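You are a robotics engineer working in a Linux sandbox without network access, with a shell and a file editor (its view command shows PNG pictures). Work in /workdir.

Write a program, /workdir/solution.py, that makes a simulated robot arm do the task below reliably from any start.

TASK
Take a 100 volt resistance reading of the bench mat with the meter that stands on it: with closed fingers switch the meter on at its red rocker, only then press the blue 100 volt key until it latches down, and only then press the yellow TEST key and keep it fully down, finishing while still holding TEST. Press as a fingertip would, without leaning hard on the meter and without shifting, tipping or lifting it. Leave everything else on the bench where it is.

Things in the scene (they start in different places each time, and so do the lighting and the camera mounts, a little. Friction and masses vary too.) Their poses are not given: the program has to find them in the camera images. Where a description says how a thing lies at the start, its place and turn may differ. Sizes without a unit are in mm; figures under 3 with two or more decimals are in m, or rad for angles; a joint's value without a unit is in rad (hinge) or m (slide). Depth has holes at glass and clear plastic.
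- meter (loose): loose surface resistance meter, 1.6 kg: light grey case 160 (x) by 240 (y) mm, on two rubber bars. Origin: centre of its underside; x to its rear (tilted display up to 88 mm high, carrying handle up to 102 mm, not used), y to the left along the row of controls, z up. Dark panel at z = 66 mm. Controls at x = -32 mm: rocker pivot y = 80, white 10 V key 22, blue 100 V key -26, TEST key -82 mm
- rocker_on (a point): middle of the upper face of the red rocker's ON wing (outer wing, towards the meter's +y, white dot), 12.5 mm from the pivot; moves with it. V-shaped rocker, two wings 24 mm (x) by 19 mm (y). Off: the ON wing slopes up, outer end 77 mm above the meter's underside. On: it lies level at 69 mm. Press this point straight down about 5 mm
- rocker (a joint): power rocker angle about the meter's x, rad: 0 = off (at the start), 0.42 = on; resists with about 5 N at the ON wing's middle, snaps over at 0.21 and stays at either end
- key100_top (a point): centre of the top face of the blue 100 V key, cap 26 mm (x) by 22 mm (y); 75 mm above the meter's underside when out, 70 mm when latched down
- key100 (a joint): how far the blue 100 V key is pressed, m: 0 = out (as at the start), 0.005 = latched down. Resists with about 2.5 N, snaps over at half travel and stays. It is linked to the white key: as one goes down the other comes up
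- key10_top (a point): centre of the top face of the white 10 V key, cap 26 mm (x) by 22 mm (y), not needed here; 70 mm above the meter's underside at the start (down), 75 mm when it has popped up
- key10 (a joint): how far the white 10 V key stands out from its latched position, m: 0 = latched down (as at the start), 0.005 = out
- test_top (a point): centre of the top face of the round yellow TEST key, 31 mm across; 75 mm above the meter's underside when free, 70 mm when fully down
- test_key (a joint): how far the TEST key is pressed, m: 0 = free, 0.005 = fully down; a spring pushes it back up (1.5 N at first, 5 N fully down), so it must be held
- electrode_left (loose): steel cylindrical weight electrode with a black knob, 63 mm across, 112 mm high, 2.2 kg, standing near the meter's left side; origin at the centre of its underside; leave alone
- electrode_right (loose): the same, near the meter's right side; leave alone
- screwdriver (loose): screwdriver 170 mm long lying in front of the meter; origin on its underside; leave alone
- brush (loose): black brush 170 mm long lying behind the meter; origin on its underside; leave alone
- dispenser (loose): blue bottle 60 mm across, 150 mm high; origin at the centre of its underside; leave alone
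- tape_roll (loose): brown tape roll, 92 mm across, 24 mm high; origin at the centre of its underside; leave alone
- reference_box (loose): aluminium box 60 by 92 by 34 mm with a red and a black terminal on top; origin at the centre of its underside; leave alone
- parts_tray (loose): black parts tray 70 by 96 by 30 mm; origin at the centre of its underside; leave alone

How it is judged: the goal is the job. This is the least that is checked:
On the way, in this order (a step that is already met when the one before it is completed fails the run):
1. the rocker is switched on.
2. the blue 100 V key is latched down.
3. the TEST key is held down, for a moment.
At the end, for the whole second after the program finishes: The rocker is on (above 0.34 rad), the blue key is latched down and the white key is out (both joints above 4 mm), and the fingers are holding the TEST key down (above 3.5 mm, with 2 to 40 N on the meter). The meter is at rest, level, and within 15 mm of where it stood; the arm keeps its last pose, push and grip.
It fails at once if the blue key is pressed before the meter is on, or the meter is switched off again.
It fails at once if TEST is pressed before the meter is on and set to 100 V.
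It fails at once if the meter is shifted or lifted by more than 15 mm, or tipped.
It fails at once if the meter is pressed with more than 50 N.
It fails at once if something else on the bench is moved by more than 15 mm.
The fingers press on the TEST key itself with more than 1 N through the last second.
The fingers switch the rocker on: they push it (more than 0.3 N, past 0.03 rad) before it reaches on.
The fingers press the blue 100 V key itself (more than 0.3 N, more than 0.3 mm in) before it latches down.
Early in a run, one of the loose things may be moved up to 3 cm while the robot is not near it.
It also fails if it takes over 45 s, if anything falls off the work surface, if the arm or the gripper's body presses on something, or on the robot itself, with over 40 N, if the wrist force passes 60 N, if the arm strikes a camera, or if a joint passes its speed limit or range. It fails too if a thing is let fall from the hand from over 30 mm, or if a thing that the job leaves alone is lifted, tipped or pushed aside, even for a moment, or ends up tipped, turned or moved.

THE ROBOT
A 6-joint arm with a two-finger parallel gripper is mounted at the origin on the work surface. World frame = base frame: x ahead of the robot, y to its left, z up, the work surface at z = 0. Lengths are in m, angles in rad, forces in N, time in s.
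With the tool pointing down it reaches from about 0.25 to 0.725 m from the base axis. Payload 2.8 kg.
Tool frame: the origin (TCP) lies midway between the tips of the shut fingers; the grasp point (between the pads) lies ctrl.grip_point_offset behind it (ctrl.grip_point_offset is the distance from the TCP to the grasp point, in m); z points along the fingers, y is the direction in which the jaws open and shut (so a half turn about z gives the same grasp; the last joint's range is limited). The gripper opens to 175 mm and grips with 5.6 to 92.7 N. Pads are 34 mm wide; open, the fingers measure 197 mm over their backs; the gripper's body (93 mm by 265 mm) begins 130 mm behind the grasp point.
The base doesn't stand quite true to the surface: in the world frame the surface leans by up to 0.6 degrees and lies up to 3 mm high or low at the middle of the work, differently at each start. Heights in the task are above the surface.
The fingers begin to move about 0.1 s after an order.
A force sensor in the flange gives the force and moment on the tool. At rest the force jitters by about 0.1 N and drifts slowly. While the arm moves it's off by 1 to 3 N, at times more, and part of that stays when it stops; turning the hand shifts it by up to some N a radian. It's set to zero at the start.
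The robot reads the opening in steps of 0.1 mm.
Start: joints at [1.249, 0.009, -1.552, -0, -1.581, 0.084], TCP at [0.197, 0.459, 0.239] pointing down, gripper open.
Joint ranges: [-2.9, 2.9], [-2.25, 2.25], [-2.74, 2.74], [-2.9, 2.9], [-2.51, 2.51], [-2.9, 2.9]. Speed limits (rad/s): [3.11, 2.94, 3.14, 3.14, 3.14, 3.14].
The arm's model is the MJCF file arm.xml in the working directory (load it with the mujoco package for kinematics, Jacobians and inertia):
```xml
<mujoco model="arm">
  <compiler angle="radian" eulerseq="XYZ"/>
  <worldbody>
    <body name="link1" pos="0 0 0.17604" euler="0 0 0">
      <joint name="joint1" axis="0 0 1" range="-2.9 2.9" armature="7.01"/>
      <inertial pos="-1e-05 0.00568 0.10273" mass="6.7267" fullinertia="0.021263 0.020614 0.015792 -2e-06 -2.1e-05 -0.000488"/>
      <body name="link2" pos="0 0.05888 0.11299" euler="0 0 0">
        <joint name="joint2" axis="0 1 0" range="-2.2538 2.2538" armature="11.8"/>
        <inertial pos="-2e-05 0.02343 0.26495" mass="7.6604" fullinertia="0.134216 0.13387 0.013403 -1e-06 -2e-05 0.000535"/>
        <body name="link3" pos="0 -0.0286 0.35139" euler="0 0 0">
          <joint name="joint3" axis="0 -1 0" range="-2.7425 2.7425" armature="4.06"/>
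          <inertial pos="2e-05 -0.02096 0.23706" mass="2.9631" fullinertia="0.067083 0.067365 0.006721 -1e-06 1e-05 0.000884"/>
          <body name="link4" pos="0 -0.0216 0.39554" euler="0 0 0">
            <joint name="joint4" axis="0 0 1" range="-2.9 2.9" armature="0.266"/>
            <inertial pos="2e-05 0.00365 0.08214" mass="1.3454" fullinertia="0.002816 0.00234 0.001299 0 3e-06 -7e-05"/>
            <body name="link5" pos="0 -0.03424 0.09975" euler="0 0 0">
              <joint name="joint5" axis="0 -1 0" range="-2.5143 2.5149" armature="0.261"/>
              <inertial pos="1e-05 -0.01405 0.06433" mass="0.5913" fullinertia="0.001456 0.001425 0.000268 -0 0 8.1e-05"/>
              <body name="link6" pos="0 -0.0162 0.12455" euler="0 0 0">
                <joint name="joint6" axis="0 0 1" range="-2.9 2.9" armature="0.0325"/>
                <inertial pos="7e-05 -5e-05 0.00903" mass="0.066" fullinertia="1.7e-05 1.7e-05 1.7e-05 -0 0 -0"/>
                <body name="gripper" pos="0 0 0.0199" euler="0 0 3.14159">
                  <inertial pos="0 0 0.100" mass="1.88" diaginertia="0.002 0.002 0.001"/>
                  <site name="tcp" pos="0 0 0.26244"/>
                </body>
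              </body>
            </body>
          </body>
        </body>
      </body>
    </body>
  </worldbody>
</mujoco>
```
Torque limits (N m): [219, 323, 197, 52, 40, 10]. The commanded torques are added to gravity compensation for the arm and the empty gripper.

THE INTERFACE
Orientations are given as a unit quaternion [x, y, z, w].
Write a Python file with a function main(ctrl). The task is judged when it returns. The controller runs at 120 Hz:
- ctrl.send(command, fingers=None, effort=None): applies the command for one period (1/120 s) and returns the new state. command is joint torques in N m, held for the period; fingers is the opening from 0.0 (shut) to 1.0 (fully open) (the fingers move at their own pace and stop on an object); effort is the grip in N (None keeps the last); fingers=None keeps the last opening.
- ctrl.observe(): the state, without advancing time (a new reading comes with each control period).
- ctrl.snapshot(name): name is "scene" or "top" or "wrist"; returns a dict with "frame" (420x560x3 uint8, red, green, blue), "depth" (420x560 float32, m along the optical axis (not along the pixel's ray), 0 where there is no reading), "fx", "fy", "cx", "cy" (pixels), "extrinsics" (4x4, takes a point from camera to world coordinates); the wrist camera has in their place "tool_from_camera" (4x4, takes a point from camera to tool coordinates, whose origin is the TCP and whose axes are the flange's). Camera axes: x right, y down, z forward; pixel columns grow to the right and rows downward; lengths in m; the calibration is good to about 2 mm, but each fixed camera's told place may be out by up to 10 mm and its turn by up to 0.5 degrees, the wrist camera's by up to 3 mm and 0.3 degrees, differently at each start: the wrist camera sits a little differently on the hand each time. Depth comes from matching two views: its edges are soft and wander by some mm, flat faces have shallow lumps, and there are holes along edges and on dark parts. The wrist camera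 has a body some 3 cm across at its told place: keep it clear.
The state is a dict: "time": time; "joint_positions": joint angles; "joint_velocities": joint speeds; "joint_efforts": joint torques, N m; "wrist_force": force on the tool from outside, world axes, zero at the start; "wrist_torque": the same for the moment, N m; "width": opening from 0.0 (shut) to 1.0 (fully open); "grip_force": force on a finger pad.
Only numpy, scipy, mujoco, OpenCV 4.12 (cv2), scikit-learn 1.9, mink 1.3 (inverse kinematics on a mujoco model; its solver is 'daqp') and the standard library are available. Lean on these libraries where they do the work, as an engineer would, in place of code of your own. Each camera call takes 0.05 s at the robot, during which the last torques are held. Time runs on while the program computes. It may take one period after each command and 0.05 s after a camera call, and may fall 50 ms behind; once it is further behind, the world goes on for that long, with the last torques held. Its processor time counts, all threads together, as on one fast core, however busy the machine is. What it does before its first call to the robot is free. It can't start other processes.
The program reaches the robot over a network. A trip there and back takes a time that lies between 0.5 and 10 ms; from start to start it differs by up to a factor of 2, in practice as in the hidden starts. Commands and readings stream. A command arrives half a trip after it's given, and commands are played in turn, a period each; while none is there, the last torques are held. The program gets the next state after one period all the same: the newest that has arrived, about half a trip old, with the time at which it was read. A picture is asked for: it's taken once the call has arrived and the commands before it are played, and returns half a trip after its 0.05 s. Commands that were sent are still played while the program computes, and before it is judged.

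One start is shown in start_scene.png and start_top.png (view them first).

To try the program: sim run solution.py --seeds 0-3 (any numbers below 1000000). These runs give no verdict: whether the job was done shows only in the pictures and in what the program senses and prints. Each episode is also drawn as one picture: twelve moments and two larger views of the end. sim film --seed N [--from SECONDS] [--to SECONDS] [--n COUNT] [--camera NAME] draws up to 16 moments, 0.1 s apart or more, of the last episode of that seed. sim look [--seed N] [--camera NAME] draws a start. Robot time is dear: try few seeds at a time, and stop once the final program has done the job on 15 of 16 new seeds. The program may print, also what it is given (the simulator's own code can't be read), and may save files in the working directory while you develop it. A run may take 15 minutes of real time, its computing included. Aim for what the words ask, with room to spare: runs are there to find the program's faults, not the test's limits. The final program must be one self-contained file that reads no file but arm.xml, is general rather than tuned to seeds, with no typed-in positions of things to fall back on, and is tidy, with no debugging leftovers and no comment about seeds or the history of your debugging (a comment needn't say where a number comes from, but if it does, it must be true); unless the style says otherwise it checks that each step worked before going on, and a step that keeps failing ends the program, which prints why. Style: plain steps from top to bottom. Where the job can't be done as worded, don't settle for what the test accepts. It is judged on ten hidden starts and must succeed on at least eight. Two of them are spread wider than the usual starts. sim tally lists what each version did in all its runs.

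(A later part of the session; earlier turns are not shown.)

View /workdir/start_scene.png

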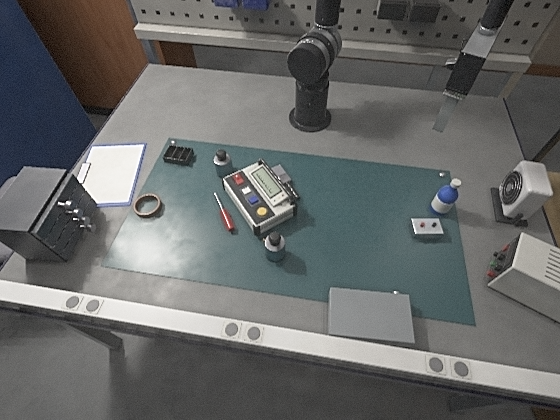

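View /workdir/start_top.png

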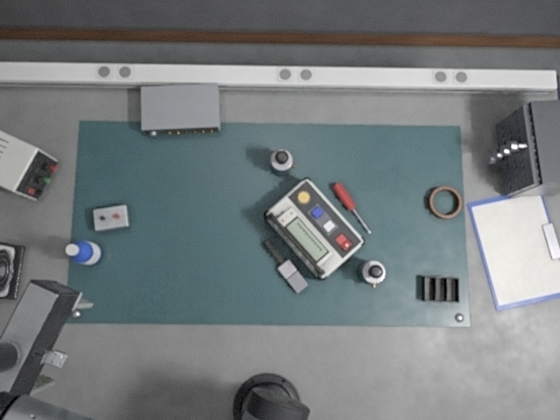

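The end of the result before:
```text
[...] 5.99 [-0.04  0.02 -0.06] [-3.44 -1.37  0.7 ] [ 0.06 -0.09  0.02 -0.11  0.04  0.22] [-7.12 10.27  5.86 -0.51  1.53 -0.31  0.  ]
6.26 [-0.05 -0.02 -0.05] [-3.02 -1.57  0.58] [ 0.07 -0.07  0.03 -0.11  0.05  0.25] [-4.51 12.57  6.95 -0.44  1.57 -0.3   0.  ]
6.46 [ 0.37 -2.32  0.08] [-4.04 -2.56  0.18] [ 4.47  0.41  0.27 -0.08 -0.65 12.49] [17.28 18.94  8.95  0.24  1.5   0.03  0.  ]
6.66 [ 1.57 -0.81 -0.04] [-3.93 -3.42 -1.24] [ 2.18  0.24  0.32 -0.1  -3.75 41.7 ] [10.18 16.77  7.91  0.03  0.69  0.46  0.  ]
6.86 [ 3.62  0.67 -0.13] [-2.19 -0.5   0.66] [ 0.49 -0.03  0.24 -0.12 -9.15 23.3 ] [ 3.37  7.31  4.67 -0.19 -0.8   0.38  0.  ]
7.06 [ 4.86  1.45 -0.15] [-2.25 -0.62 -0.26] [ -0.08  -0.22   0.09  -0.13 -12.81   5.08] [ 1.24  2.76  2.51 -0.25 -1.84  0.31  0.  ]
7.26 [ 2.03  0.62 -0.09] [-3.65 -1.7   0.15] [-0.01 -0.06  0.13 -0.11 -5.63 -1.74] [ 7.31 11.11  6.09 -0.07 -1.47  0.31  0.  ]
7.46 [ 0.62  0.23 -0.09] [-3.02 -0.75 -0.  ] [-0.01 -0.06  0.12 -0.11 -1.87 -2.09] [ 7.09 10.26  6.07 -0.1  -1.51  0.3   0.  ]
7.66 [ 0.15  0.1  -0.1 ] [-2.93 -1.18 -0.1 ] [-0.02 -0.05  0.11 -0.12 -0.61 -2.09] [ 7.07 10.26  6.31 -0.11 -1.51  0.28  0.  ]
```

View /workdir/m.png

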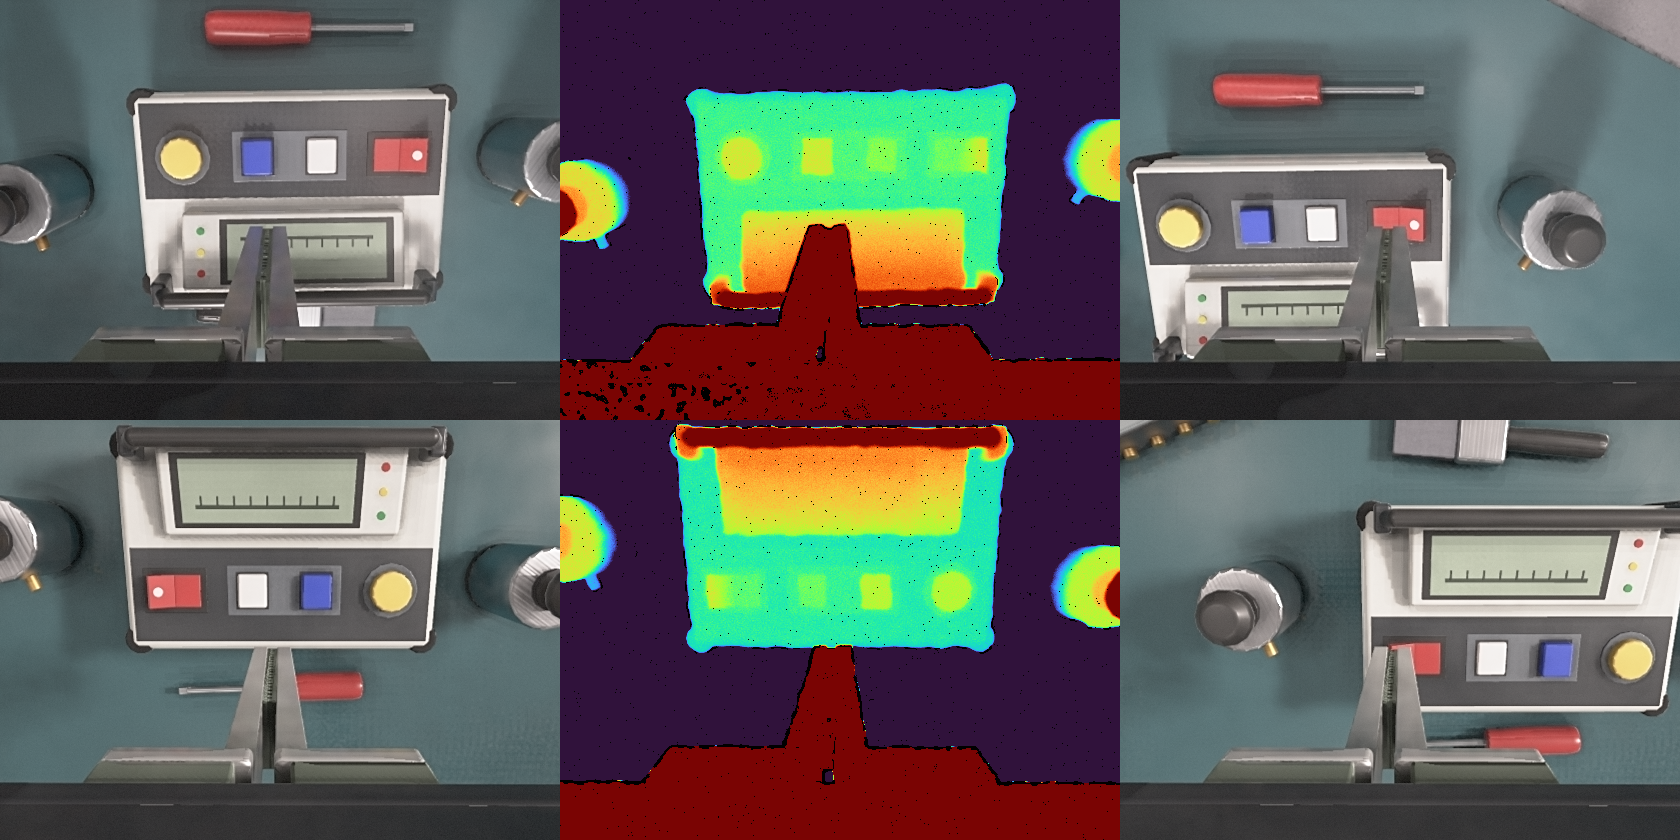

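```bash
cd /workdir; cat > solution.py <<'E'
"""Take a 100 V reading: switch the meter on, latch its 100 V key, hold TEST down."""
import itertools
from collections import deque

import cv2
import mink
import mujoco
import numpy as np

# The meter's row of controls: places along the row (the meter's y) and heights, in m.
ROCKER_Y, WHITE_Y, BLUE_Y, TEST_Y = 0.080, 0.022, -0.026, -0.082
WING_OFFSET = 0.015  # just outside a wing's middle, so the fingers clear the other wing
KEY_TOP = 0.075
KEY_TRAVEL = 0.005

# Vision. Each landmark is (place along the row, OpenCV hue).
LANDMARKS = ((ROCKER_Y, 0), (BLUE_Y, 116), (TEST_Y, 24))
HUE_TOLERANCE = 11
MIN_SATURATIONS = (65, 40, 95)  # tried in turn
BLOB_AREA = (2e-4, 20e-4)  # m^2
ROW_TOLERANCE = 0.008
VIEW_HEIGHT = 0.075  # fingertips above the keys while looking
VIEW_SETBACK = 0.05  # keeps the fingers from hiding the row

# Pressing.
HOVER = 0.012
OVERTRAVEL = 0.008  # how far past its expected end stop a control is followed
PRESS_SPEED = 0.008
PRESS_FORCE = 10.0  # twice what the stiffest control resists with
HOLD_FORCE_RANGE = (7.0, 18.0)
STOP_TOLERANCE = 0.001
TRIES = 3

# Joint control. The gains are per unit inertia; the friction is in N m.
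DT = 1 / 120
KP, KD, KI = 350.0, 30.0, 1200.0
JOINT_FRICTION = np.array([6.5, 9.5, 5.5, 1.2, 1.35, 0.28])
GRIP_FORCE = 30.0


class StepFailed(Exception):
    """A step of the job could not be done."""


def pointing_down(yaw):
    """Rotation of the tool pointing straight down with its x axis at the given heading."""
    c, s = np.cos(yaw), np.sin(yaw)
    return np.array([[c, s, 0.0], [s, -c, 0.0], [0.0, 0.0, -1.0]])


def heading(vector):
    return np.arctan2(vector[1], vector[0])


def smooth_steps(duration):
    """Minimum-jerk progress from 0 to 1, one value for each control period."""
    t = np.linspace(0, 1, round(duration / DT) + 1)[1:]
    return t**3 * (10 - 15 * t + 6 * t**2)


class Arm:
    """Torque control of the arm with the fingers shut and pointing down."""

    def __init__(self, ctrl):
        self.ctrl = ctrl
        self.model = mujoco.MjModel.from_xml_path("arm.xml")
        self.model.opt.gravity[:] = 0  # the robot compensates gravity itself
        self.data = mujoco.MjData(self.model)
        self.measured = mink.Configuration(self.model)
        self.planned = mink.Configuration(self.model)
        self.task = mink.FrameTask("tcp", "site", position_cost=1.0, orientation_cost=0.5)
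        self.limits = [mink.ConfigurationLimit(self.model)]
        self.state = ctrl.observe()
        self.goal = self.pose()[:3, 3]
        self.yaw = heading(self.pose()[:3, 0])
        self.joints = np.array(self.state["joint_positions"])
        self.planned.update(self.joints)
        self.speeds = np.zeros(6)
        self.integral = np.zeros(6)
        self.push_torques = np.zeros(6)

    def pose(self):
        """Measured tool pose, 4x4."""
        self.measured.update(self.state["joint_positions"])
        return self.measured.get_transform_frame_to_world("tcp", "site").as_matrix()

    def aim(self, position, yaw):
        """Make a nearby tool pose the goal and return its joint angles."""
        self.goal, self.yaw = position, yaw
        rotation = mink.SO3.from_matrix(pointing_down(yaw))
        self.task.set_target(mink.SE3.from_rotation_and_translation(rotation, position))
        step = mink.solve_ik(self.planned, [self.task], DT, "daqp", damping=1e-6, limits=self.limits)
        self.planned.integrate_inplace(step, DT)
        return self.planned.q

    def track(self, joints):
        """Follow a joint trajectory to its next point, for one period."""
        speeds = (joints - self.joints) / DT
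        error = self.joints - self.state["joint_positions"]
        speed_error = self.speeds - self.state["joint_velocities"]
        self.integral += error * DT
        self.data.qpos[:] = self.state["joint_positions"]
        self.data.qvel[:] = speeds
        self.data.qacc[:] = (speeds - self.speeds) / DT + KP * error + KD * speed_error + KI * self.integral
        mujoco.mj_inverse(self.model, self.data)
        torques = self.data.qfrc_inverse + JOINT_FRICTION * np.tanh(speeds / 0.003) + self.push_torques
        self.joints, self.speeds = joints, speeds
        self.state = self.ctrl.send(torques, fingers=0.0, effort=GRIP_FORCE)

    def wait(self, duration):
        """Stand still; return the mean upward force on the tool."""
        forces = []
        for _ in range(round(duration / DT)):
            self.track(self.joints)
            forces.append(self.state["wrist_force"][2])
        return np.mean(forces)

    def swing(self, position, yaw):
        """Make a long move, in joint space."""
        first = self.joints
        for waypoint in np.linspace([*self.goal, self.yaw], [*position, yaw], 15):
            self.aim(waypoint[:3], waypoint[3])
        for _ in range(3):
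            last = self.aim(position, yaw)
        for s in smooth_steps(1.2 + abs(last - first).max()):
            self.track(first + s * (last - first))

    def move(self, position, yaw=None):
        """Move the fingertips in a straight line."""
        start, start_yaw = self.goal, self.yaw
        turn = 0.0 if yaw is None else yaw - start_yaw
        for s in smooth_steps(0.5 + 5 * np.linalg.norm(position - start) + abs(turn)):
            self.track(self.aim(start + s * (position - start), start_yaw + s * turn))

    def press(self, floor, force_zero):
        """Creep down to a firm stop; return False if there is none above the floor height."""
        forces = deque([0.0] * 5, maxlen=5)
        speed = 0.0
        while np.mean(forces) < PRESS_FORCE:
            if self.goal[2] < floor:
                return False
            speed = min(speed + PRESS_SPEED / 12, PRESS_SPEED)
            self.track(self.aim(self.goal - [0, 0, speed * DT], self.yaw))
            forces.append(self.state["wrist_force"][2] - force_zero)
        return True

    def push(self, force):
        """Bear down with a steady force, in place of what the integrator has gathered."""
        rotation = self.pose()[:3, :3]
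        jacobian = rotation @ self.measured.get_frame_jacobian("tcp", "site")[:3]
        self.push_torques = jacobian.T @ [0.0, 0.0, -force]
        self.integral[:] = 0


class Row:
    """The row of controls in the world: its point at the meter's y = 0, at key-top height."""

    def __init__(self, origin, along):
        self.origin, self.along = origin, along

    def point(self, y, above=0.0):
        return self.origin + y * self.along + [0.0, 0.0, above]


def pixel_rays(shot, camera, u, v):
    """World directions through pixels, scaled to unit depth."""
    rays = np.stack([(u - shot["cx"]) / shot["fx"], (v - shot["cy"]) / shot["fy"], np.ones_like(u)], -1)
    return rays @ camera[:3, :3].T


def key_sized_blobs(shot, camera, mask):
    """Centres of the mask's key-sized blobs, projected onto the plane of the key tops."""
    _, _, stats, centres = cv2.connectedComponentsWithStats(mask.astype(np.uint8))
    rays = pixel_rays(shot, camera, *centres[1:].T)
    depths = (KEY_TOP - camera[2, 3]) / rays[:, 2]
    areas = stats[1:, cv2.CC_STAT_AREA] * depths**2 / (shot["fx"] * shot["fy"])
    keep = (depths > 0) & (areas > BLOB_AREA[0]) & (areas < BLOB_AREA[1])
    return (camera[:3, 3] + depths[:, None] * rays)[keep]


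def find_row(shot, camera):
    """Find a red, a blue and a yellow blob spaced like the controls; return a Row or None."""
    hsv = cv2.cvtColor(cv2.GaussianBlur(shot["frame"], (3, 3), 0), cv2.COLOR_RGB2HSV)
    hue, saturation, value = cv2.split(hsv.astype(np.int16))
    masks = [(abs((hue - h + 90) % 180 - 90) <= HUE_TOLERANCE) & (value > 60) for _, h in LANDMARKS]
    ys = np.array([y for y, _ in LANDMARKS])
    for least in MIN_SATURATIONS:
        blobs = [key_sized_blobs(shot, camera, mask & (saturation > least)) for mask in masks]
        best, best_miss = None, ROW_TOLERANCE
        for points in map(np.array, itertools.product(*blobs)):
            along = (ys - ys.mean()) @ points
            along /= np.linalg.norm(along)
            origin = points.mean(axis=0) - ys.mean() * along
            miss = np.linalg.norm(origin + np.outer(ys, along) - points, axis=1).max()
            if miss < best_miss:
                best, best_miss = Row(origin, along), miss
        if best is not None:
            return best
    return None


def point_cloud(shot, camera):
    v, u = np.nonzero(shot["depth"])
    return camera[:3, 3] + shot["depth"][v, u, None] * pixel_rays(shot, camera, u, v)


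def height_at(cloud, row, y):
    """Measured height of the surface at a place along the row."""
    centre = row.point(y)
    near = (abs(cloud[:, 0] - centre[0]) < 0.005) & (abs(cloud[:, 1] - centre[1]) < 0.005)
    return np.median(cloud[near, 2]) if near.any() else np.nan


def view_pose(arm, row):
    """Tool position and yaw for looking at the row, with the jaws' direction along it."""
    easiest = arm.yaw + arm.joints[5] + heading(row.origin) - heading(arm.goal)
    yaw = easiest + (heading(row.along) - easiest) % np.pi - np.pi / 2
    return row.point(0.0, VIEW_HEIGHT) - VIEW_SETBACK * pointing_down(yaw)[:, 0], yaw


def go_to_meter(ctrl, arm):
    """Find the meter with a fixed camera and bring the shut fingers high above it."""
    for name in ("top", "scene") * TRIES:
        shot = ctrl.snapshot(name)
        row = find_row(shot, shot["extrinsics"])
        if row is not None:
            break
        arm.wait(0.2)
    else:
        raise StepFailed("the fixed cameras do not show the meter's controls")
    # Of the two yaws that line the jaws up with the row, take the one nearer joint 6's middle.
    middle = arm.yaw + arm.joints[5] + heading(row.origin) - heading(arm.goal)
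    position, yaw = view_pose(row, middle)
    arm.swing(np.array([*position[:2], arm.goal[2]]), yaw)
    arm.move(position)
    if arm.state["width"] > 0.02:
        raise StepFailed("the fingers did not shut")
    return row


def look(ctrl, arm, row):
    """View the controls from close by until they are where expected; return the row and a cloud."""
    for _ in range(2 * TRIES):
        arm.move(*view_pose(row, arm.yaw))
        arm.wait(0.25)
        shot = ctrl.snapshot("wrist")
        camera = arm.pose() @ shot["tool_from_camera"]
        seen = find_row(shot, camera)
        if seen is None:
            continue
        cloud = point_cloud(shot, camera)
        seen.origin[2] = height_at(cloud, seen, TEST_Y)
        if not abs(seen.origin[2] - KEY_TOP) < 0.02:
            continue
        if all(np.linalg.norm(seen.point(y) - row.point(y)) < 0.003 for y in (ROCKER_Y, TEST_Y)):
            return seen, cloud
        row = seen
    raise StepFailed("the wrist camera gives no steady view of the meter's controls")


def press_control(arm, row, y):
    """Press a control straight down; return whether it bottomed out, and the unloaded force."""
    arm.move(row.point(y, VIEW_HEIGHT))
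    arm.move(row.point(y, HOVER))
    arm.wait(0.2)
    force_zero = arm.wait(0.2)
    if np.linalg.norm(arm.pose()[:3, 3] - arm.goal) > 0.003:
        raise StepFailed("the fingers did not arrive above the control")
    return arm.press(row.origin[2] - KEY_TRAVEL - OVERTRAVEL, force_zero), force_zero


def latch(ctrl, arm, row, name, y, partner_y):
    """Press a latching control until it is seen to stay lower than the partner that it lifts.

    Returns the row as last seen and the height of the fingertips at the end stop.
    """
    for _ in range(TRIES):
        bottomed, _ = press_control(arm, row, y)
        stop_height = arm.pose()[2, 3]
        arm.move(row.point(y, VIEW_HEIGHT))
        row, cloud = look(ctrl, arm, row)
        step = height_at(cloud, row, partner_y) - height_at(cloud, row, y)
        if bottomed and step > KEY_TRAVEL / 2:
            print(f"{name} is down, {step * 1000:.1f} mm below its partner")
            return row, stop_height
    raise StepFailed(f"{name} did not stay down")


def hold_test(arm, row, stop_height):
    """Press TEST down to the keys' end stop height and stay on it."""
    for _ in range(TRIES):
        bottomed, force_zero = press_control(arm, row, TEST_Y)
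        if bottomed:
            arm.push(PRESS_FORCE)
            arm.wait(1.0)
            force = arm.wait(0.3) - force_zero
            fully_down = arm.pose()[2, 3] < stop_height + STOP_TOLERANCE
            if fully_down and HOLD_FORCE_RANGE[0] < force < HOLD_FORCE_RANGE[1]:
                print(f"TEST is held fully down with {force:.1f} N")
                return
            arm.push(0.0)
        arm.move(row.point(TEST_Y, HOVER))
    raise StepFailed("the TEST key could not be held fully down")


def main(ctrl):
    arm = Arm(ctrl)
    try:
        row = go_to_meter(ctrl, arm)
        row, _ = look(ctrl, arm, row)
        row, _ = latch(ctrl, arm, row, "the rocker's ON wing", ROCKER_Y + WING_OFFSET, ROCKER_Y - WING_OFFSET)
        row, stop_height = latch(ctrl, arm, row, "the 100 V key", BLUE_Y, WHITE_Y)
        hold_test(arm, row, stop_height)
    except StepFailed as failure:
        arm.wait(0.2)
        print(f"Stopped: {failure}")
E
python3 - <<'E'
s=open('solution.py').read()
a=s.index('def view_pose');b=s.index('def go_to_meter')
s=s[:a]+'''def view_pose(row, near_yaw):
    """Tool position and yaw for looking at the row, with the jaws lined up with it."""
    yaw = near_yaw + (heading(row.along) - near_yaw) % np.pi - np.pi / 2
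    return row.point(0.0, VIEW_HEIGHT) - VIEW_SETBACK * pointing_down(yaw)[:, 0], yaw


'''+s[b:]
open('solution.py','w').write(s)
E
cat > wrap.txt <<'E'

import pickle
_main=main
class Spy:
    def __init__(s,c): s.c=c; s.log=[]; s.shots=[]
    def observe(s): return s.c.observe()
    def send(s,t,**k):
        st=s.c.send(t,**k); s.t=t
        s.log.append(np.r_[st["time"],st["joint_positions"],st["wrist_force"],t]); return st
    def snapshot(s,n):
        o=s.c.snapshot(n); s.shots.append((n,o,s.c.observe())); return o
def main(ctrl):
    c=Spy(ctrl); _main(c)
    for _ in range(150): c.send(c.t)
    f=f"d/r_{int(c.shots[0][1]['frame'].sum())}.pkl"; print(f)
    pickle.dump((np.array(c.log),c.shots),open(f,"wb"))
E
cat solution.py wrap.txt > dev.py; sim run dev.py --seeds 1-2; python3 -c "import matplotlib"
```

```text
seed 1: ran (27.01 s)
  peaks (forces smoothed over 0.04 s; joint_speed as a share of its limit): {'wrist_N': 13.98, 'joint_speed': 0.28}
  printed:
    the rocker's ON wing is down, 5.4 mm below its partner
    the 100 V key is down, 4.7 mm below its partner
    TEST is held fully down with 12.5 N
    d/r_83265382.pkl
seed 2: ran (26.03 s)
  peaks (forces smoothed over 0.04 s; joint_speed as a share of its limit): {'wrist_N': 15.46, 'joint_speed': 0.29}
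  printed:
    the rocker's ON wing is down, 5.1 mm below its partner
    the 100 V key is down, 5.1 mm below its partner
    TEST is held fully down with 12.8 N
    d/r_87109215.pkl
seed 1 drawn, picture: /workdir/pics/film_5_1.png
seed 2 drawn, picture: /workdir/pics/film_5_2.png
2 run
Traceback (most recent call last):
  File "<string>", line 1, in <module>
    import matplotlib
ModuleNotFoundError: No module named 'matplotlib'
```

View /workdir/pics/film_5_1.png

```bash
cd /workdir; cat > an2.py <<'E'
import pickle,sys,numpy as np,cv2,mujoco
np.set_printoptions(precision=1,suppress=True,linewidth=200)
m=mujoco.MjModel.from_xml_path('arm.xml');d=mujoco.MjData(m)
L,S=pickle.load(open(sys.argv[1],'rb'))
P=[]
for r in L:
    d.qpos[:]=r[1:7];mujoco.mj_kinematics(m,d);P.append(d.site('tcp').xpos.copy())
P=np.array(P)
print('gaps',[(round(L[i,0],2),round(g,3)) for i,g in enumerate(np.diff(L[:,0]).tolist()) if g>.02])
for i in range(0,len(L),10):
    if P[i,2]<.084: print(round(L[i,0],2),P[i]*1e3,L[i:i+10,7:10].mean(0),L[i:i+10,9].max().round(1),L[i,10:])
E
python3 an2.py d/r_87109215.pkl
```

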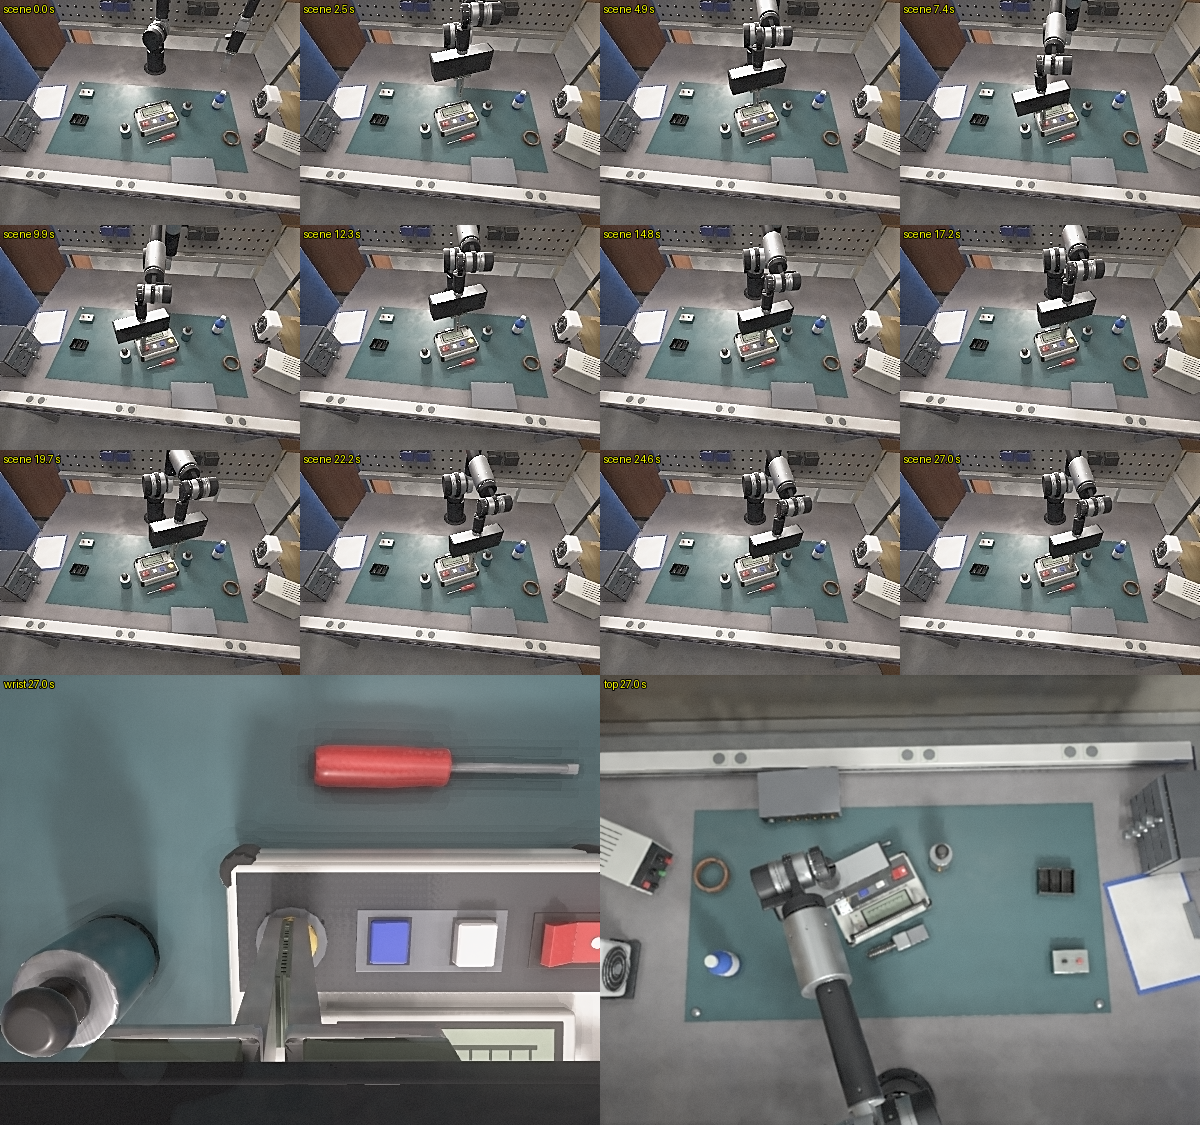

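```text
gaps [(np.float64(4.03), 0.067), (np.float64(4.91), 0.075), (np.float64(11.6), 0.075), (np.float64(17.74), 0.075)]
7.86 [547.4 115.4  83.7] [-3.3 -1.7 -0. ] 0.2 [-0.5 11.  -6.2 -0.3  1.5 -0.1]
7.94 [547.4 115.4  83. ] [-3.  -1.8  0.4] 0.6 [-0.9 10.9 -5.8 -0.4  1.5 -0.1]
8.02 [547.4 115.4  82.4] [-2.9 -1.3  0.8] 1.1 [-0.9 11.  -6.  -0.4  1.5 -0.1]
8.11 [547.4 115.4  81.7] [-2.9 -1.4  0.7] 1.1 [-0.8 10.6 -5.7 -0.4  1.5 -0.1]
8.19 [547.4 115.4  81. ] [-3.2 -1.3  0.2] 0.6 [-0.5 10.9 -5.8 -0.4  1.5 -0.1]
8.28 [547.4 115.4  80.4] [-3.2 -1.3  0.8] 2.8 [-0.9 10.7 -5.8 -0.4  1.5 -0.1]
8.36 [547.4 115.4  79.8] [-3.3 -1.1  3.9] 4.5 [-0.7 12.2 -6.6 -0.4  1.5 -0.2]
8.44 [547.5 115.5  79.5] [-3.1  0.3  4.1] 4.4 [-1.2 13.5 -7.9 -0.4  1.6 -0.2]
8.52 [547.6 115.5  78.9] [-3.7  1.8  3.6] 4.5 [-1.2 13.4 -7.8 -0.4  1.6 -0.2]
8.61 [547.8 115.6  78.1] [-3.   0.5  2.5] 2.9 [-1.1 12.4 -7.6 -0.4  1.4 -0.2]
8.69 [547.9 115.6  77.1] [-2.6 -1.   0.4] 1.4 [-1.6 11.3 -6.8 -0.4  1.3 -0.2]
8.78 [547.7 115.5  76.1] [-2.6 -2.1  0.2] 0.7 [-1.3 10.6 -6.  -0.4  1.4 -0.2]
8.86 [547.2 115.4  75.3] [-2.5 -1.5  0.2] 0.8 [-1.2 10.7 -5.6 -0.4  1.6 -0.2]
8.94 [547.  115.3  74.7] [-2.6 -1.4  0.1] 0.6 [-1.1 11.3 -5.9 -0.4  1.5 -0.2]
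9.02 [547.1 115.3  74.1] [-2.8 -1.5  0.2] 0.5 [-1.3 11.3 -6.  -0.4  1.5 -0.2]
9.11 [547.2 115.4  73.5] [-2.7 -1.7  0.1] 0.8 [-1.3 11.1 -5.9 -0.4  1.5 -0.2]
9.19 [547.2 115.4  72.9] [-2.8 -1.7 -0.2] 0.1 [-1.4 11.7 -5.9 -0.4  1.5 -0.2]
9.28 [547.3 115.4  72.3] [-3.5 -1.7  5.7] 7.5 [-1.6 11.3 -6.1 -0.4  1.5 -0.2]
9.36 [547.3 115.4  72.2] [-3.9 -1.3 10.2] 12.6 [-1.6 15.8 -8.9 -0.4  1.8 -0.2]
9.44 [547.3 115.4  72.1] [-4.2 -1.6  7.5] 12.5 [-1.7  1.7 -0.6 -0.4 -0.6 -0.2]
9.52 [547.4 115.4  72.5] [-3.1 -2.1 -1.4] -0.6 [ -1.7 -17.7   8.4  -0.6  -1.6  -0.2]
9.61 [548.  115.6  75.7] [-2.5 -1.8 -1.3] -0.6 [ -1.6 -20.9  11.3  -0.6  -2.   -0.3]
9.69 [548.3 115.7  83.8] [-2.4 -2.2 -1.4] -0.4 [ -2.  -17.4  10.4  -0.6  -2.   -0.3]
14.26 [509.4   0.1  84. ] [-2.7 -1.  -0.1] 0.3 [ 1.5 10.4 -5.9 -0.6  1.5  0.1]
14.34 [509.4   0.1  83.3] [-2.7 -1.3  0.2] 0.6 [ 1.4 10.6 -5.9 -0.6  1.5  0.1]
14.42 [509.4   0.1  82.6] [-2.7 -1.3  0.2] 0.6 [ 1.7 10.7 -5.9 -0.6  1.5  0.1]
14.51 [509.5   0.1  82. ] [-3.  -1.1  0.1] 0.5 [ 2.  10.5 -6.  -0.6  1.5  0.1]
14.59 [509.5   0.1  81.3] [-2.6 -0.8  0.6] 0.8 [ 1.8 10.7 -5.9 -0.6  1.5  0.2]
14.68 [509.4   0.1  80.6] [-2.5 -1.2  0.1] 0.4 [ 2.2 10.4 -6.  -0.6  1.5  0.2]
14.76 [509.4   0.1  80. ] [-3.1 -1.3 -0.1] 0.3 [ 2.2 10.5 -5.8 -0.6  1.5  0.2]
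14.84 [509.4   0.1  79.3] [-3.1 -1.3  0. ] 0.2 [ 2.2 10.8 -6.1 -0.6  1.5  0.2]
14.92 [509.4   0.1  78.6] [-3.1 -1.3  0.1] 0.4 [ 2.4 10.9 -5.8 -0.6  1.5  0.2]
15.01 [509.5   0.1  78. ] [-3.4 -1.   0.8] 2.5 [ 2.3 11.1 -6.1 -0.6  1.5  0.2]
15.09 [509.5   0.1  77.4] [-3.8 -0.6  2.5] 2.8 [ 2.5 11.  -6.2 -0.6  1.6  0.2]
15.18 [509.5   0.1  76.9] [-3.4 -0.8  1.8] 2.1 [ 2.8 12.6 -6.9 -0.6  1.6  0.2]
15.26 [509.5   0.1  76.2] [-3.2 -0.8  1.2] 1.4 [ 2.7 11.5 -6.5 -0.6  1.6  0.2]
15.34 [509.5   0.1  75.4] [-2.8 -0.9  0.6] 1.0 [ 2.9 11.6 -6.  -0.6  1.5  0.2]
15.42 [509.4   0.1  74.6] [-2.8 -1.1  1.1] 1.6 [ 2.8 11.  -6.  -0.6  1.5  0.2]
15.51 [509.4   0.1  73.9] [-3.3 -0.9  1. ] 1.3 [ 3.  10.8 -5.7 -0.6  1.5  0.2]
15.59 [509.4   0.   73.2] [-3.2 -0.9  0.8] 1.1 [ 3.  11.1 -5.9 -0.6  1.5  0.2]
15.68 [509.4   0.   72.6] [-3.4 -1.1  5.2] 8.3 [ 3.1 10.8 -5.9 -0.6  1.5  0.3]
15.76 [509.4   0.   72.4] [-4.  -0.7 10.8] 12.7 [ 3.2 15.  -8.5 -0.6  1.7  0.3]
15.84 [509.4   0.   72.3] [-4.1 -0.7  5.7] 12.1 [ 3.6 -4.   2.5 -0.6 -1.   0.3]
15.92 [509.6   0.1  72.9] [-2.7 -1.5 -0.8] 0.0 [  3.7 -19.6   9.6  -0.7  -1.8   0.3]
16.01 [510.1   0.1  76.7] [-2.9 -1.5 -1.2] -0.7 [  3.3 -20.   11.1  -0.7  -2.    0.3]
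20.66 [492.  -53.1  83.5] [-2.7 -1.3 -0.2] -0.0 [ 2.6 10.4 -6.  -0.9  1.5  0.3]
20.74 [492.  -53.1  82.9] [-3.1 -1.3  0.1] 0.4 [ 2.7 10.7 -5.9 -0.9  1.5  0.3]
20.82 [492.  -53.1  82.2] [-3.2 -1.8  0.1] 0.4 [ 2.9 11.2 -6.  -0.9  1.5  0.3]
20.91 [492.  -53.1  81.6] [-2.9 -1.4  0.2] 0.5 [ 3.  10.9 -6.  -0.9  1.5  0.3]
20.99 [492.  -53.1  80.9] [-2.8 -0.6  0.2] 0.4 [ 3.2 10.8 -5.9 -0.9  1.5  0.4]
21.08 [492.  -53.1  80.2] [-2.9 -0.8  0.1] 0.4 [ 3.2 10.7 -5.9 -0.9  1.5  0.3]
21.16 [492.  -53.1  79.5] [-3.5 -1.1  0.3] 0.6 [ 3.1 10.5 -5.8 -0.9  1.5  0.3]
21.24 [492.  -53.1  78.9] [-3.3 -0.9  0.1] 0.2 [ 3.3 10.9 -6.  -0.9  1.5  0.3]
21.32 [492.  -53.1  78.2] [-3.  -1.1  0.1] 0.6 [ 3.7 10.8 -5.9 -0.9  1.5  0.3]
21.41 [492.  -53.1  77.6] [-2.9 -1.3  0.3] 1.8 [ 3.9 11.2 -5.9 -0.9  1.5  0.3]
21.49 [492.  -53.1  76.9] [-3.  -1.2  1.7] 2.0 [ 3.7 11.6 -6.3 -0.9  1.6  0.3]
21.58 [492.  -53.1  76.4] [-3.3 -1.3  2.2] 2.6 [ 3.9 11.9 -6.8 -0.9  1.6  0.3]
21.66 [492.  -53.1  75.8] [-3.1 -1.2  3.2] 3.7 [ 4.2 11.9 -7.  -0.9  1.6  0.3]
21.74 [492.  -53.1  75.1] [-3.2 -1.   3.2] 3.4 [ 4.4 12.4 -7.  -0.9  1.6  0.3]
21.82 [492.  -53.1  74.5] [-2.8 -1.5  3.6] 4.1 [ 4.4 12.4 -7.3 -0.9  1.6  0.3]
21.91 [492.  -53.1  73.8] [-3.  -1.4  4.1] 4.4 [ 4.7 12.6 -7.3 -0.9  1.6  0.3]
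21.99 [492.  -53.1  73.1] [-2.8 -1.4  4.4] 4.8 [ 4.5 12.8 -7.6 -0.9  1.7  0.3]
22.08 [492.  -53.1  72.4] [-3.  -0.7  6. ] 10.5 [ 4.8 12.7 -7.6 -0.9  1.7  0.3]
22.16 [492.  -53.1  71.9] [-3.7  0.  12.4] 12.7 [ 5.1 14.5 -9.  -0.8  1.8  0.3]
22.24 [492.  -53.1  71.9] [-3.6  0.2 12.7] 13.1 [ 0.4  6.8 -6.3  0.5  0.1 -0. ]
22.32 [492.  -53.1  71.9] [-3.6 -0.  12.7] 13.0 [ 0.7  6.9 -6.8  0.5  0.1 -0. ]
22.41 [492.  -53.1  71.9] [-3.7 -0.  12.6] 12.9 [ 0.9  7.6 -6.9  0.5  0.2 -0. ]
22.49 [492.  -53.1  71.9] [-3.7 -0.1 12.7] 13.0 [ 0.8  8.2 -7.5  0.5  0.2 -0. ]
22.58 [492.  -53.1  71.9] [-3.7  0.1 12.7] 13.0 [ 1.2  8.5 -8.   0.5  0.2 -0. ]
22.66 [492.  -53.1  71.9] [-3.7  0.1 12.7] 13.0 [ 0.9  9.  -8.4  0.5  0.2 -0. ]
22.74 [492.  -53.1  71.9] [-3.7 -0.1 12.8] 13.1 [ 1.3  9.3 -8.7  0.5  0.3 -0. ]
22.82 [492.  -53.1  71.9] [-3.6  0.  12.6] 12.8 [ 1.7 10.1 -9.   0.5  0.3 -0. ]
22.91 [492.  -53.1  71.9] [-3.7  0.1 12.7] 13.1 [ 1.5 10.3 -9.4  0.5  0.3 -0. ]
22.99 [492.  -53.1  71.9] [-3.7  0.1 12.7] 12.9 [ 1.8 10.8 -9.9  0.5  0.3 -0. ]
23.08 [492.  -53.1  71.9] [-3.7  0.  12.7] 13.2 [  1.9  11.1 -10.3   0.5   0.4  -0. ]
23.16 [492.  -53.1  71.9] [-3.6  0.1 12.8] 12.9 [  1.8  11.2 -10.6   0.5   0.4  -0. ]
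23.24 [492.  -53.1  71.9] [-3.7  0.  12.8] 13.1 [  2.1  11.7 -10.8   0.5   0.4  -0. ]
23.32 [492.  -53.1  71.9] [-3.6  0.1 12.8] 13.4 [  2.1  12.3 -11.3   0.6   0.5  -0. ]
23.41 [492.  -53.1  71.9] [-3.2 -0.  13.4] 13.8 [  2.4  12.5 -11.7   0.6   0.5  -0. ]
23.49 [492.  -53.1  71.9] [-3.  -0.2 13.8] 14.1 [  2.5  13.6 -12.2   0.6   0.5  -0. ]
23.58 [492.  -53.1  71.9] [-2.9 -0.1 13.7] 13.9 [  2.5  13.6 -12.2   0.6   0.5  -0. ]
23.66 [492.  -53.1  71.9] [-3.1 -0.  13.8] 14.1 [  2.5  13.6 -12.2   0.6   0.5  -0. ]
23.74 [492.  -53.1  71.9] [-3.   0.  13.9] 14.2 [  2.5  13.6 -12.2   0.6   0.5  -0. ]
23.82 [492.  -53.1  71.8] [-3.  -0.1 13.8] 13.9 [  2.5  13.6 -12.2   0.6   0.5  -0. ]
23.91 [492.  -53.1  71.9] [-3.1 -0.1 13.8] 13.9 [  2.5  13.6 -12.2   0.6   0.5  -0. ]
23.99 [492.  -53.1  71.8] [-3.1 -0.  13.7] 14.0 [  2.5  13.6 -12.2   0.6   0.5  -0. ]
24.08 [492.  -53.1  71.9] [-2.9 -0.  13.9] 14.1 [  2.5  13.6 -12.2   0.6   0.5  -0. ]
24.16 [492.  -53.1  71.9] [-2.9 -0.  13.8] 14.1 [  2.5  13.6 -12.2   0.6   0.5  -0. ]
24.24 [492.  -53.1  71.9] [-2.9 -0.  13.7] 14.0 [  2.5  13.6 -12.2   0.6   0.5  -0. ]
24.32 [492.  -53.1  71.9] [-2.9 -0.1 13.8] 14.1 [  2.5  13.6 -12.2   0.6   0.5  -0. ]
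24.41 [492.  -53.1  71.8] [-2.9 -0.1 13.9] 14.1 [  2.5  13.6 -12.2   0.6   0.5  -0. ]
24.49 [492.  -53.1  71.9] [-2.9  0.  13.9] 14.1 [  2.5  13.6 -12.2   0.6   0.5  -0. ]
24.58 [492.  -53.1  71.9] [-2.9 -0.1 13.9] 14.2 [  2.5  13.6 -12.2   0.6   0.5  -0. ]
24.66 [492.  -53.1  71.9] [-3. -0. 14.] 14.1 [  2.5  13.6 -12.2   0.6   0.5  -0. ]
```

```bash
cd /workdir; python3 - <<'E'
s=open('solution.py').read()
def rep(a,b):
    global s
    assert s.count(a)==1,a
    s=s.replace(a,b)
rep('''        """Bear down with a steady force, in place of what the integrator has gathered."""
        rotation = self.pose()[:3, :3]
        jacobian = rotation @ self.measured.get_frame_jacobian("tcp", "site")[:3]
        self.push_torques = jacobian.T @ [0.0, 0.0, -force]
        self.integral[:] = 0
''','''        """Stay in the present pose and bear down with a steady force."""
        self.stay()
        rotation = self.pose()[:3, :3]
        jacobian = rotation @ self.measured.get_frame_jacobian("tcp", "site")[:3]
        self.push_torques = jacobian.T @ [0.0, 0.0, -force]
''')
rep('''        self.state = ctrl.observe()
        self.goal = self.pose()[:3, 3]
        self.yaw = heading(self.pose()[:3, 0])
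''','''        self.state = ctrl.observe()
        self.stay()

    def stay(self):
        """Make the present pose the goal, with no push."""
        pose = self.pose()
        self.goal, self.yaw = pose[:3, 3], heading(pose[:3, 0])
''')
rep("            arm.push(0.0)\n","            arm.stay()\n")
rep("VIEW_SETBACK = 0.05  # keeps the fingers from hiding the row","VIEW_SETBACK = 0.08  # puts the camera over the row and the fingers beside it")
rep('''    for _ in range(2 * TRIES):
        arm.move(*view_pose(row, arm.yaw))
''','''    rise = 0.0
    for _ in range(2 * TRIES):
        position, yaw = view_pose(row, arm.yaw)
        arm.move(position + [0.0, 0.0, rise], yaw)
''')
rep('''        if seen is None:
            continue
''','''        if seen is None:
            rise += 0.025  # widen the view
            continue
''')
rep("HOLD_FORCE_RANGE = (7.0, 18.0)","HOLD_FORCE_RANGE = (7.0, 20.0)")
open('solution.py','w').write(s)
E
cat > off.py <<'E'
import pickle,glob,numpy as np,solution as S
o=pickle.load(open(glob.glob('d/p0*')[0],'rb'))
views=[(n,o[n],o[n]['extrinsics']) for n in('top','scene')]
for f in glob.glob('d/p1*'):
    p=pickle.load(open(f,'rb'));views.append(('top',p['top'],p['top']['extrinsics']))
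    views+=[('wrist',s,s['pose']@s['tool_from_camera']) for s in p['shots'][:2]]
for n,s,c in views:
    r=S.find_row(s,c);out=[]
    for g in (.45,.7,1.3,1.6,[1.15,1,.85],[.85,1,1.15],[1,1.12,1]):
        q=S.find_row(dict(s,frame=np.uint8(np.clip(s['frame']*np.array(g),0,255))),c)
        out.append(None if q is None else round(float(np.linalg.norm(q.origin-r.origin))*1e3,1))
    print(n,r.origin.round(3),out)
class C:
    def observe(s): return o['s']
worst=0;qm=np.zeros(6);zmin=1;vm=0
for x in (.33,.5,.68):
  for y in (-.25,0,.25):
    for a in np.arange(0,3.14,.45):
        arm=S.Arm(C());Q=[]
        def tr(j): arm.joints=j;Q.append(j)
        arm.track=tr
        row=S.Row(np.array([x,y,.075]),np.array([np.cos(a),np.sin(a),0]))
        p,yaw=S.view_pose(row,arm.yaw+arm.joints[5]+S.heading(row.origin)-S.heading(arm.goal))
        arm.swing(np.array([*p[:2],arm.goal[2]]),yaw)
        for q in Q[::20]+Q[-1:]:
            arm.measured.update(q);t=arm.measured.get_transform_frame_to_world('tcp','site').translation();zmin=min(zmin,t[2])
        worst=max(worst,np.linalg.norm(t-arm.goal));qm=np.maximum(qm,abs(np.array(Q)).max(0));vm=max(vm,abs(np.diff(Q,axis=0)).max()*120)
print(worst,qm,zmin,vm)
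E
python3 off.py; sim run solution.py --seeds 100-103
```

```text
top [0.552 0.077 0.075] [0.8, 0.1, 0.1, 1.9, None, None, 0.2]
scene [0.57  0.063 0.075] [2.1, 0.1, 1.0, 1.0, None, None, 0.3]
top [0.552 0.077 0.075] [0.8, 0.1, 0.1, 1.9, None, None, 0.2]
wrist [0.558 0.063 0.075] [0.7, 0.0, 0.6, 1.0, None, None, 0.1]
wrist [0.558 0.063 0.075] [0.7, 0.1, 0.5, 0.1, 0.5, None, 0.1]
top [0.531 0.028 0.075] [1.4, 0.2, 0.9, 0.8, None, None, 0.2]
wrist [0.518 0.025 0.075] [0.8, 0.5, 0.7, 0.7, 0.2, None, 0.1]
wrist [0.518 0.025 0.075] [0.7, 0.4, 0.5, 0.4, 0.1, None, 0.1]
4.3478503835541324e-11 [1.24860408e+00 7.39447459e-01 2.11488585e+00 1.11588756e-04
 1.76615427e+00 1.68533424e+00] 0.23790581442574726 1.170430032051919
seed 100: ran (26.02 s)
  peaks (forces smoothed over 0.04 s; joint_speed as a share of its limit): {'wrist_N': 11.31, 'joint_speed': 0.32}
  printed:
    the rocker's ON wing is down, 5.5 mm below its partner
    the 100 V key is down, 5.6 mm below its partner
    TEST is held fully down with 11.4 N
seed 101: ran (25.53 s)
  peaks (forces smoothed over 0.04 s; joint_speed as a share of its limit): {'wrist_N': 12.69, 'joint_speed': 0.35}
  printed:
    the rocker's ON wing is down, 5.9 mm below its partner
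    the 100 V key is down, 5.5 mm below its partner
    TEST is held fully down with 12.8 N
seed 102: ran (24.66 s)
  peaks (forces smoothed over 0.04 s; joint_speed as a share of its limit): {'wrist_N': 11.98, 'joint_speed': 0.28}
  printed:
    the rocker's ON wing is down, 6.0 mm below its partner
    the 100 V key is down, 4.8 mm below its partner
    TEST is held fully down with 11.6 N
seed 103: ran (25.6 s)
  peaks (forces smoothed over 0.04 s; joint_speed as a share of its limit): {'wrist_N': 12.56, 'joint_speed': 0.33}
  printed:
    the rocker's ON wing is down, 5.6 mm below its partner
    the 100 V key is down, 5.2 mm below its partner
    TEST is held fully down with 12.4 N
seed 100 drawn, picture: /workdir/pics/film_9_100.png
seed 101 drawn, picture: /workdir/pics/film_9_101.png
seed 102 drawn, picture: /workdir/pics/film_9_102.png
seed 103 drawn, picture: /workdir/pics/film_9_103.png
4 run
```

```bash
cd /workdir; python3 - <<'E'
s=open('solution.py').read()
def rep(a,b):
    global s
    assert s.count(a)==1,a
    s=s.replace(a,b)
rep('''def find_row(shot, camera):''','''def white_balanced(frame):
    """Remove the light's colour cast, taking the palest tenth of the picture to be neutral."""
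    pixels = frame[::4, ::4].reshape(-1, 3)
    paleness = pixels.min(axis=1)
    white = pixels[paleness >= np.percentile(paleness, 90)].mean(axis=0)
    return cv2.transform(frame, np.diag(white.mean() / white))


def find_row(shot, camera):''')
rep('''    hsv = cv2.cvtColor(cv2.GaussianBlur(shot["frame"], (3, 3), 0), cv2.COLOR_RGB2HSV)
    hue, saturation, value = cv2.split(hsv.astype(np.int16))
''','''    frame = cv2.GaussianBlur(white_balanced(shot["frame"]), (3, 3), 0)
    hue, saturation, value = cv2.split(cv2.cvtColor(frame, cv2.COLOR_RGB2HSV).astype(np.int16))
''')
rep("bring the shut fingers high above it.","bring the shut fingers above it.")
open('solution.py','w').write(s)
E
python3 off.py
```

```text
top [0.552 0.077 0.075] [0.8, 0.2, 0.2, 1.8, 0.3, 0.1, 0.1]
scene [0.571 0.063 0.075] [2.8, 0.2, 2.5, 0.7, 0.9, 0.2, 0.1]
top [0.552 0.077 0.075] [0.8, 0.2, 0.2, 1.8, 0.3, 0.1, 0.1]
wrist [0.558 0.063 0.075] [0.6, 0.0, 0.2, 1.1, 0.2, 0.1, 0.1]
wrist [0.558 0.063 0.075] [0.6, 0.1, 0.4, 0.3, 0.2, 0.1, 0.0]
top [0.531 0.028 0.075] [1.5, 0.2, 0.7, 0.9, 0.1, 0.3, 0.1]
wrist [0.518 0.025 0.075] [0.8, 0.4, 0.6, 0.6, 0.2, 0.1, 0.1]
wrist [0.518 0.025 0.075] [0.7, 0.3, 0.5, 0.3, 0.1, 0.1, 0.0]
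4.3478503835541324e-11 [1.24860408e+00 7.39447459e-01 2.11488585e+00 1.11588756e-04
 1.76615427e+00 1.68533424e+00] 0.23790581442574726 1.170430032051919
```

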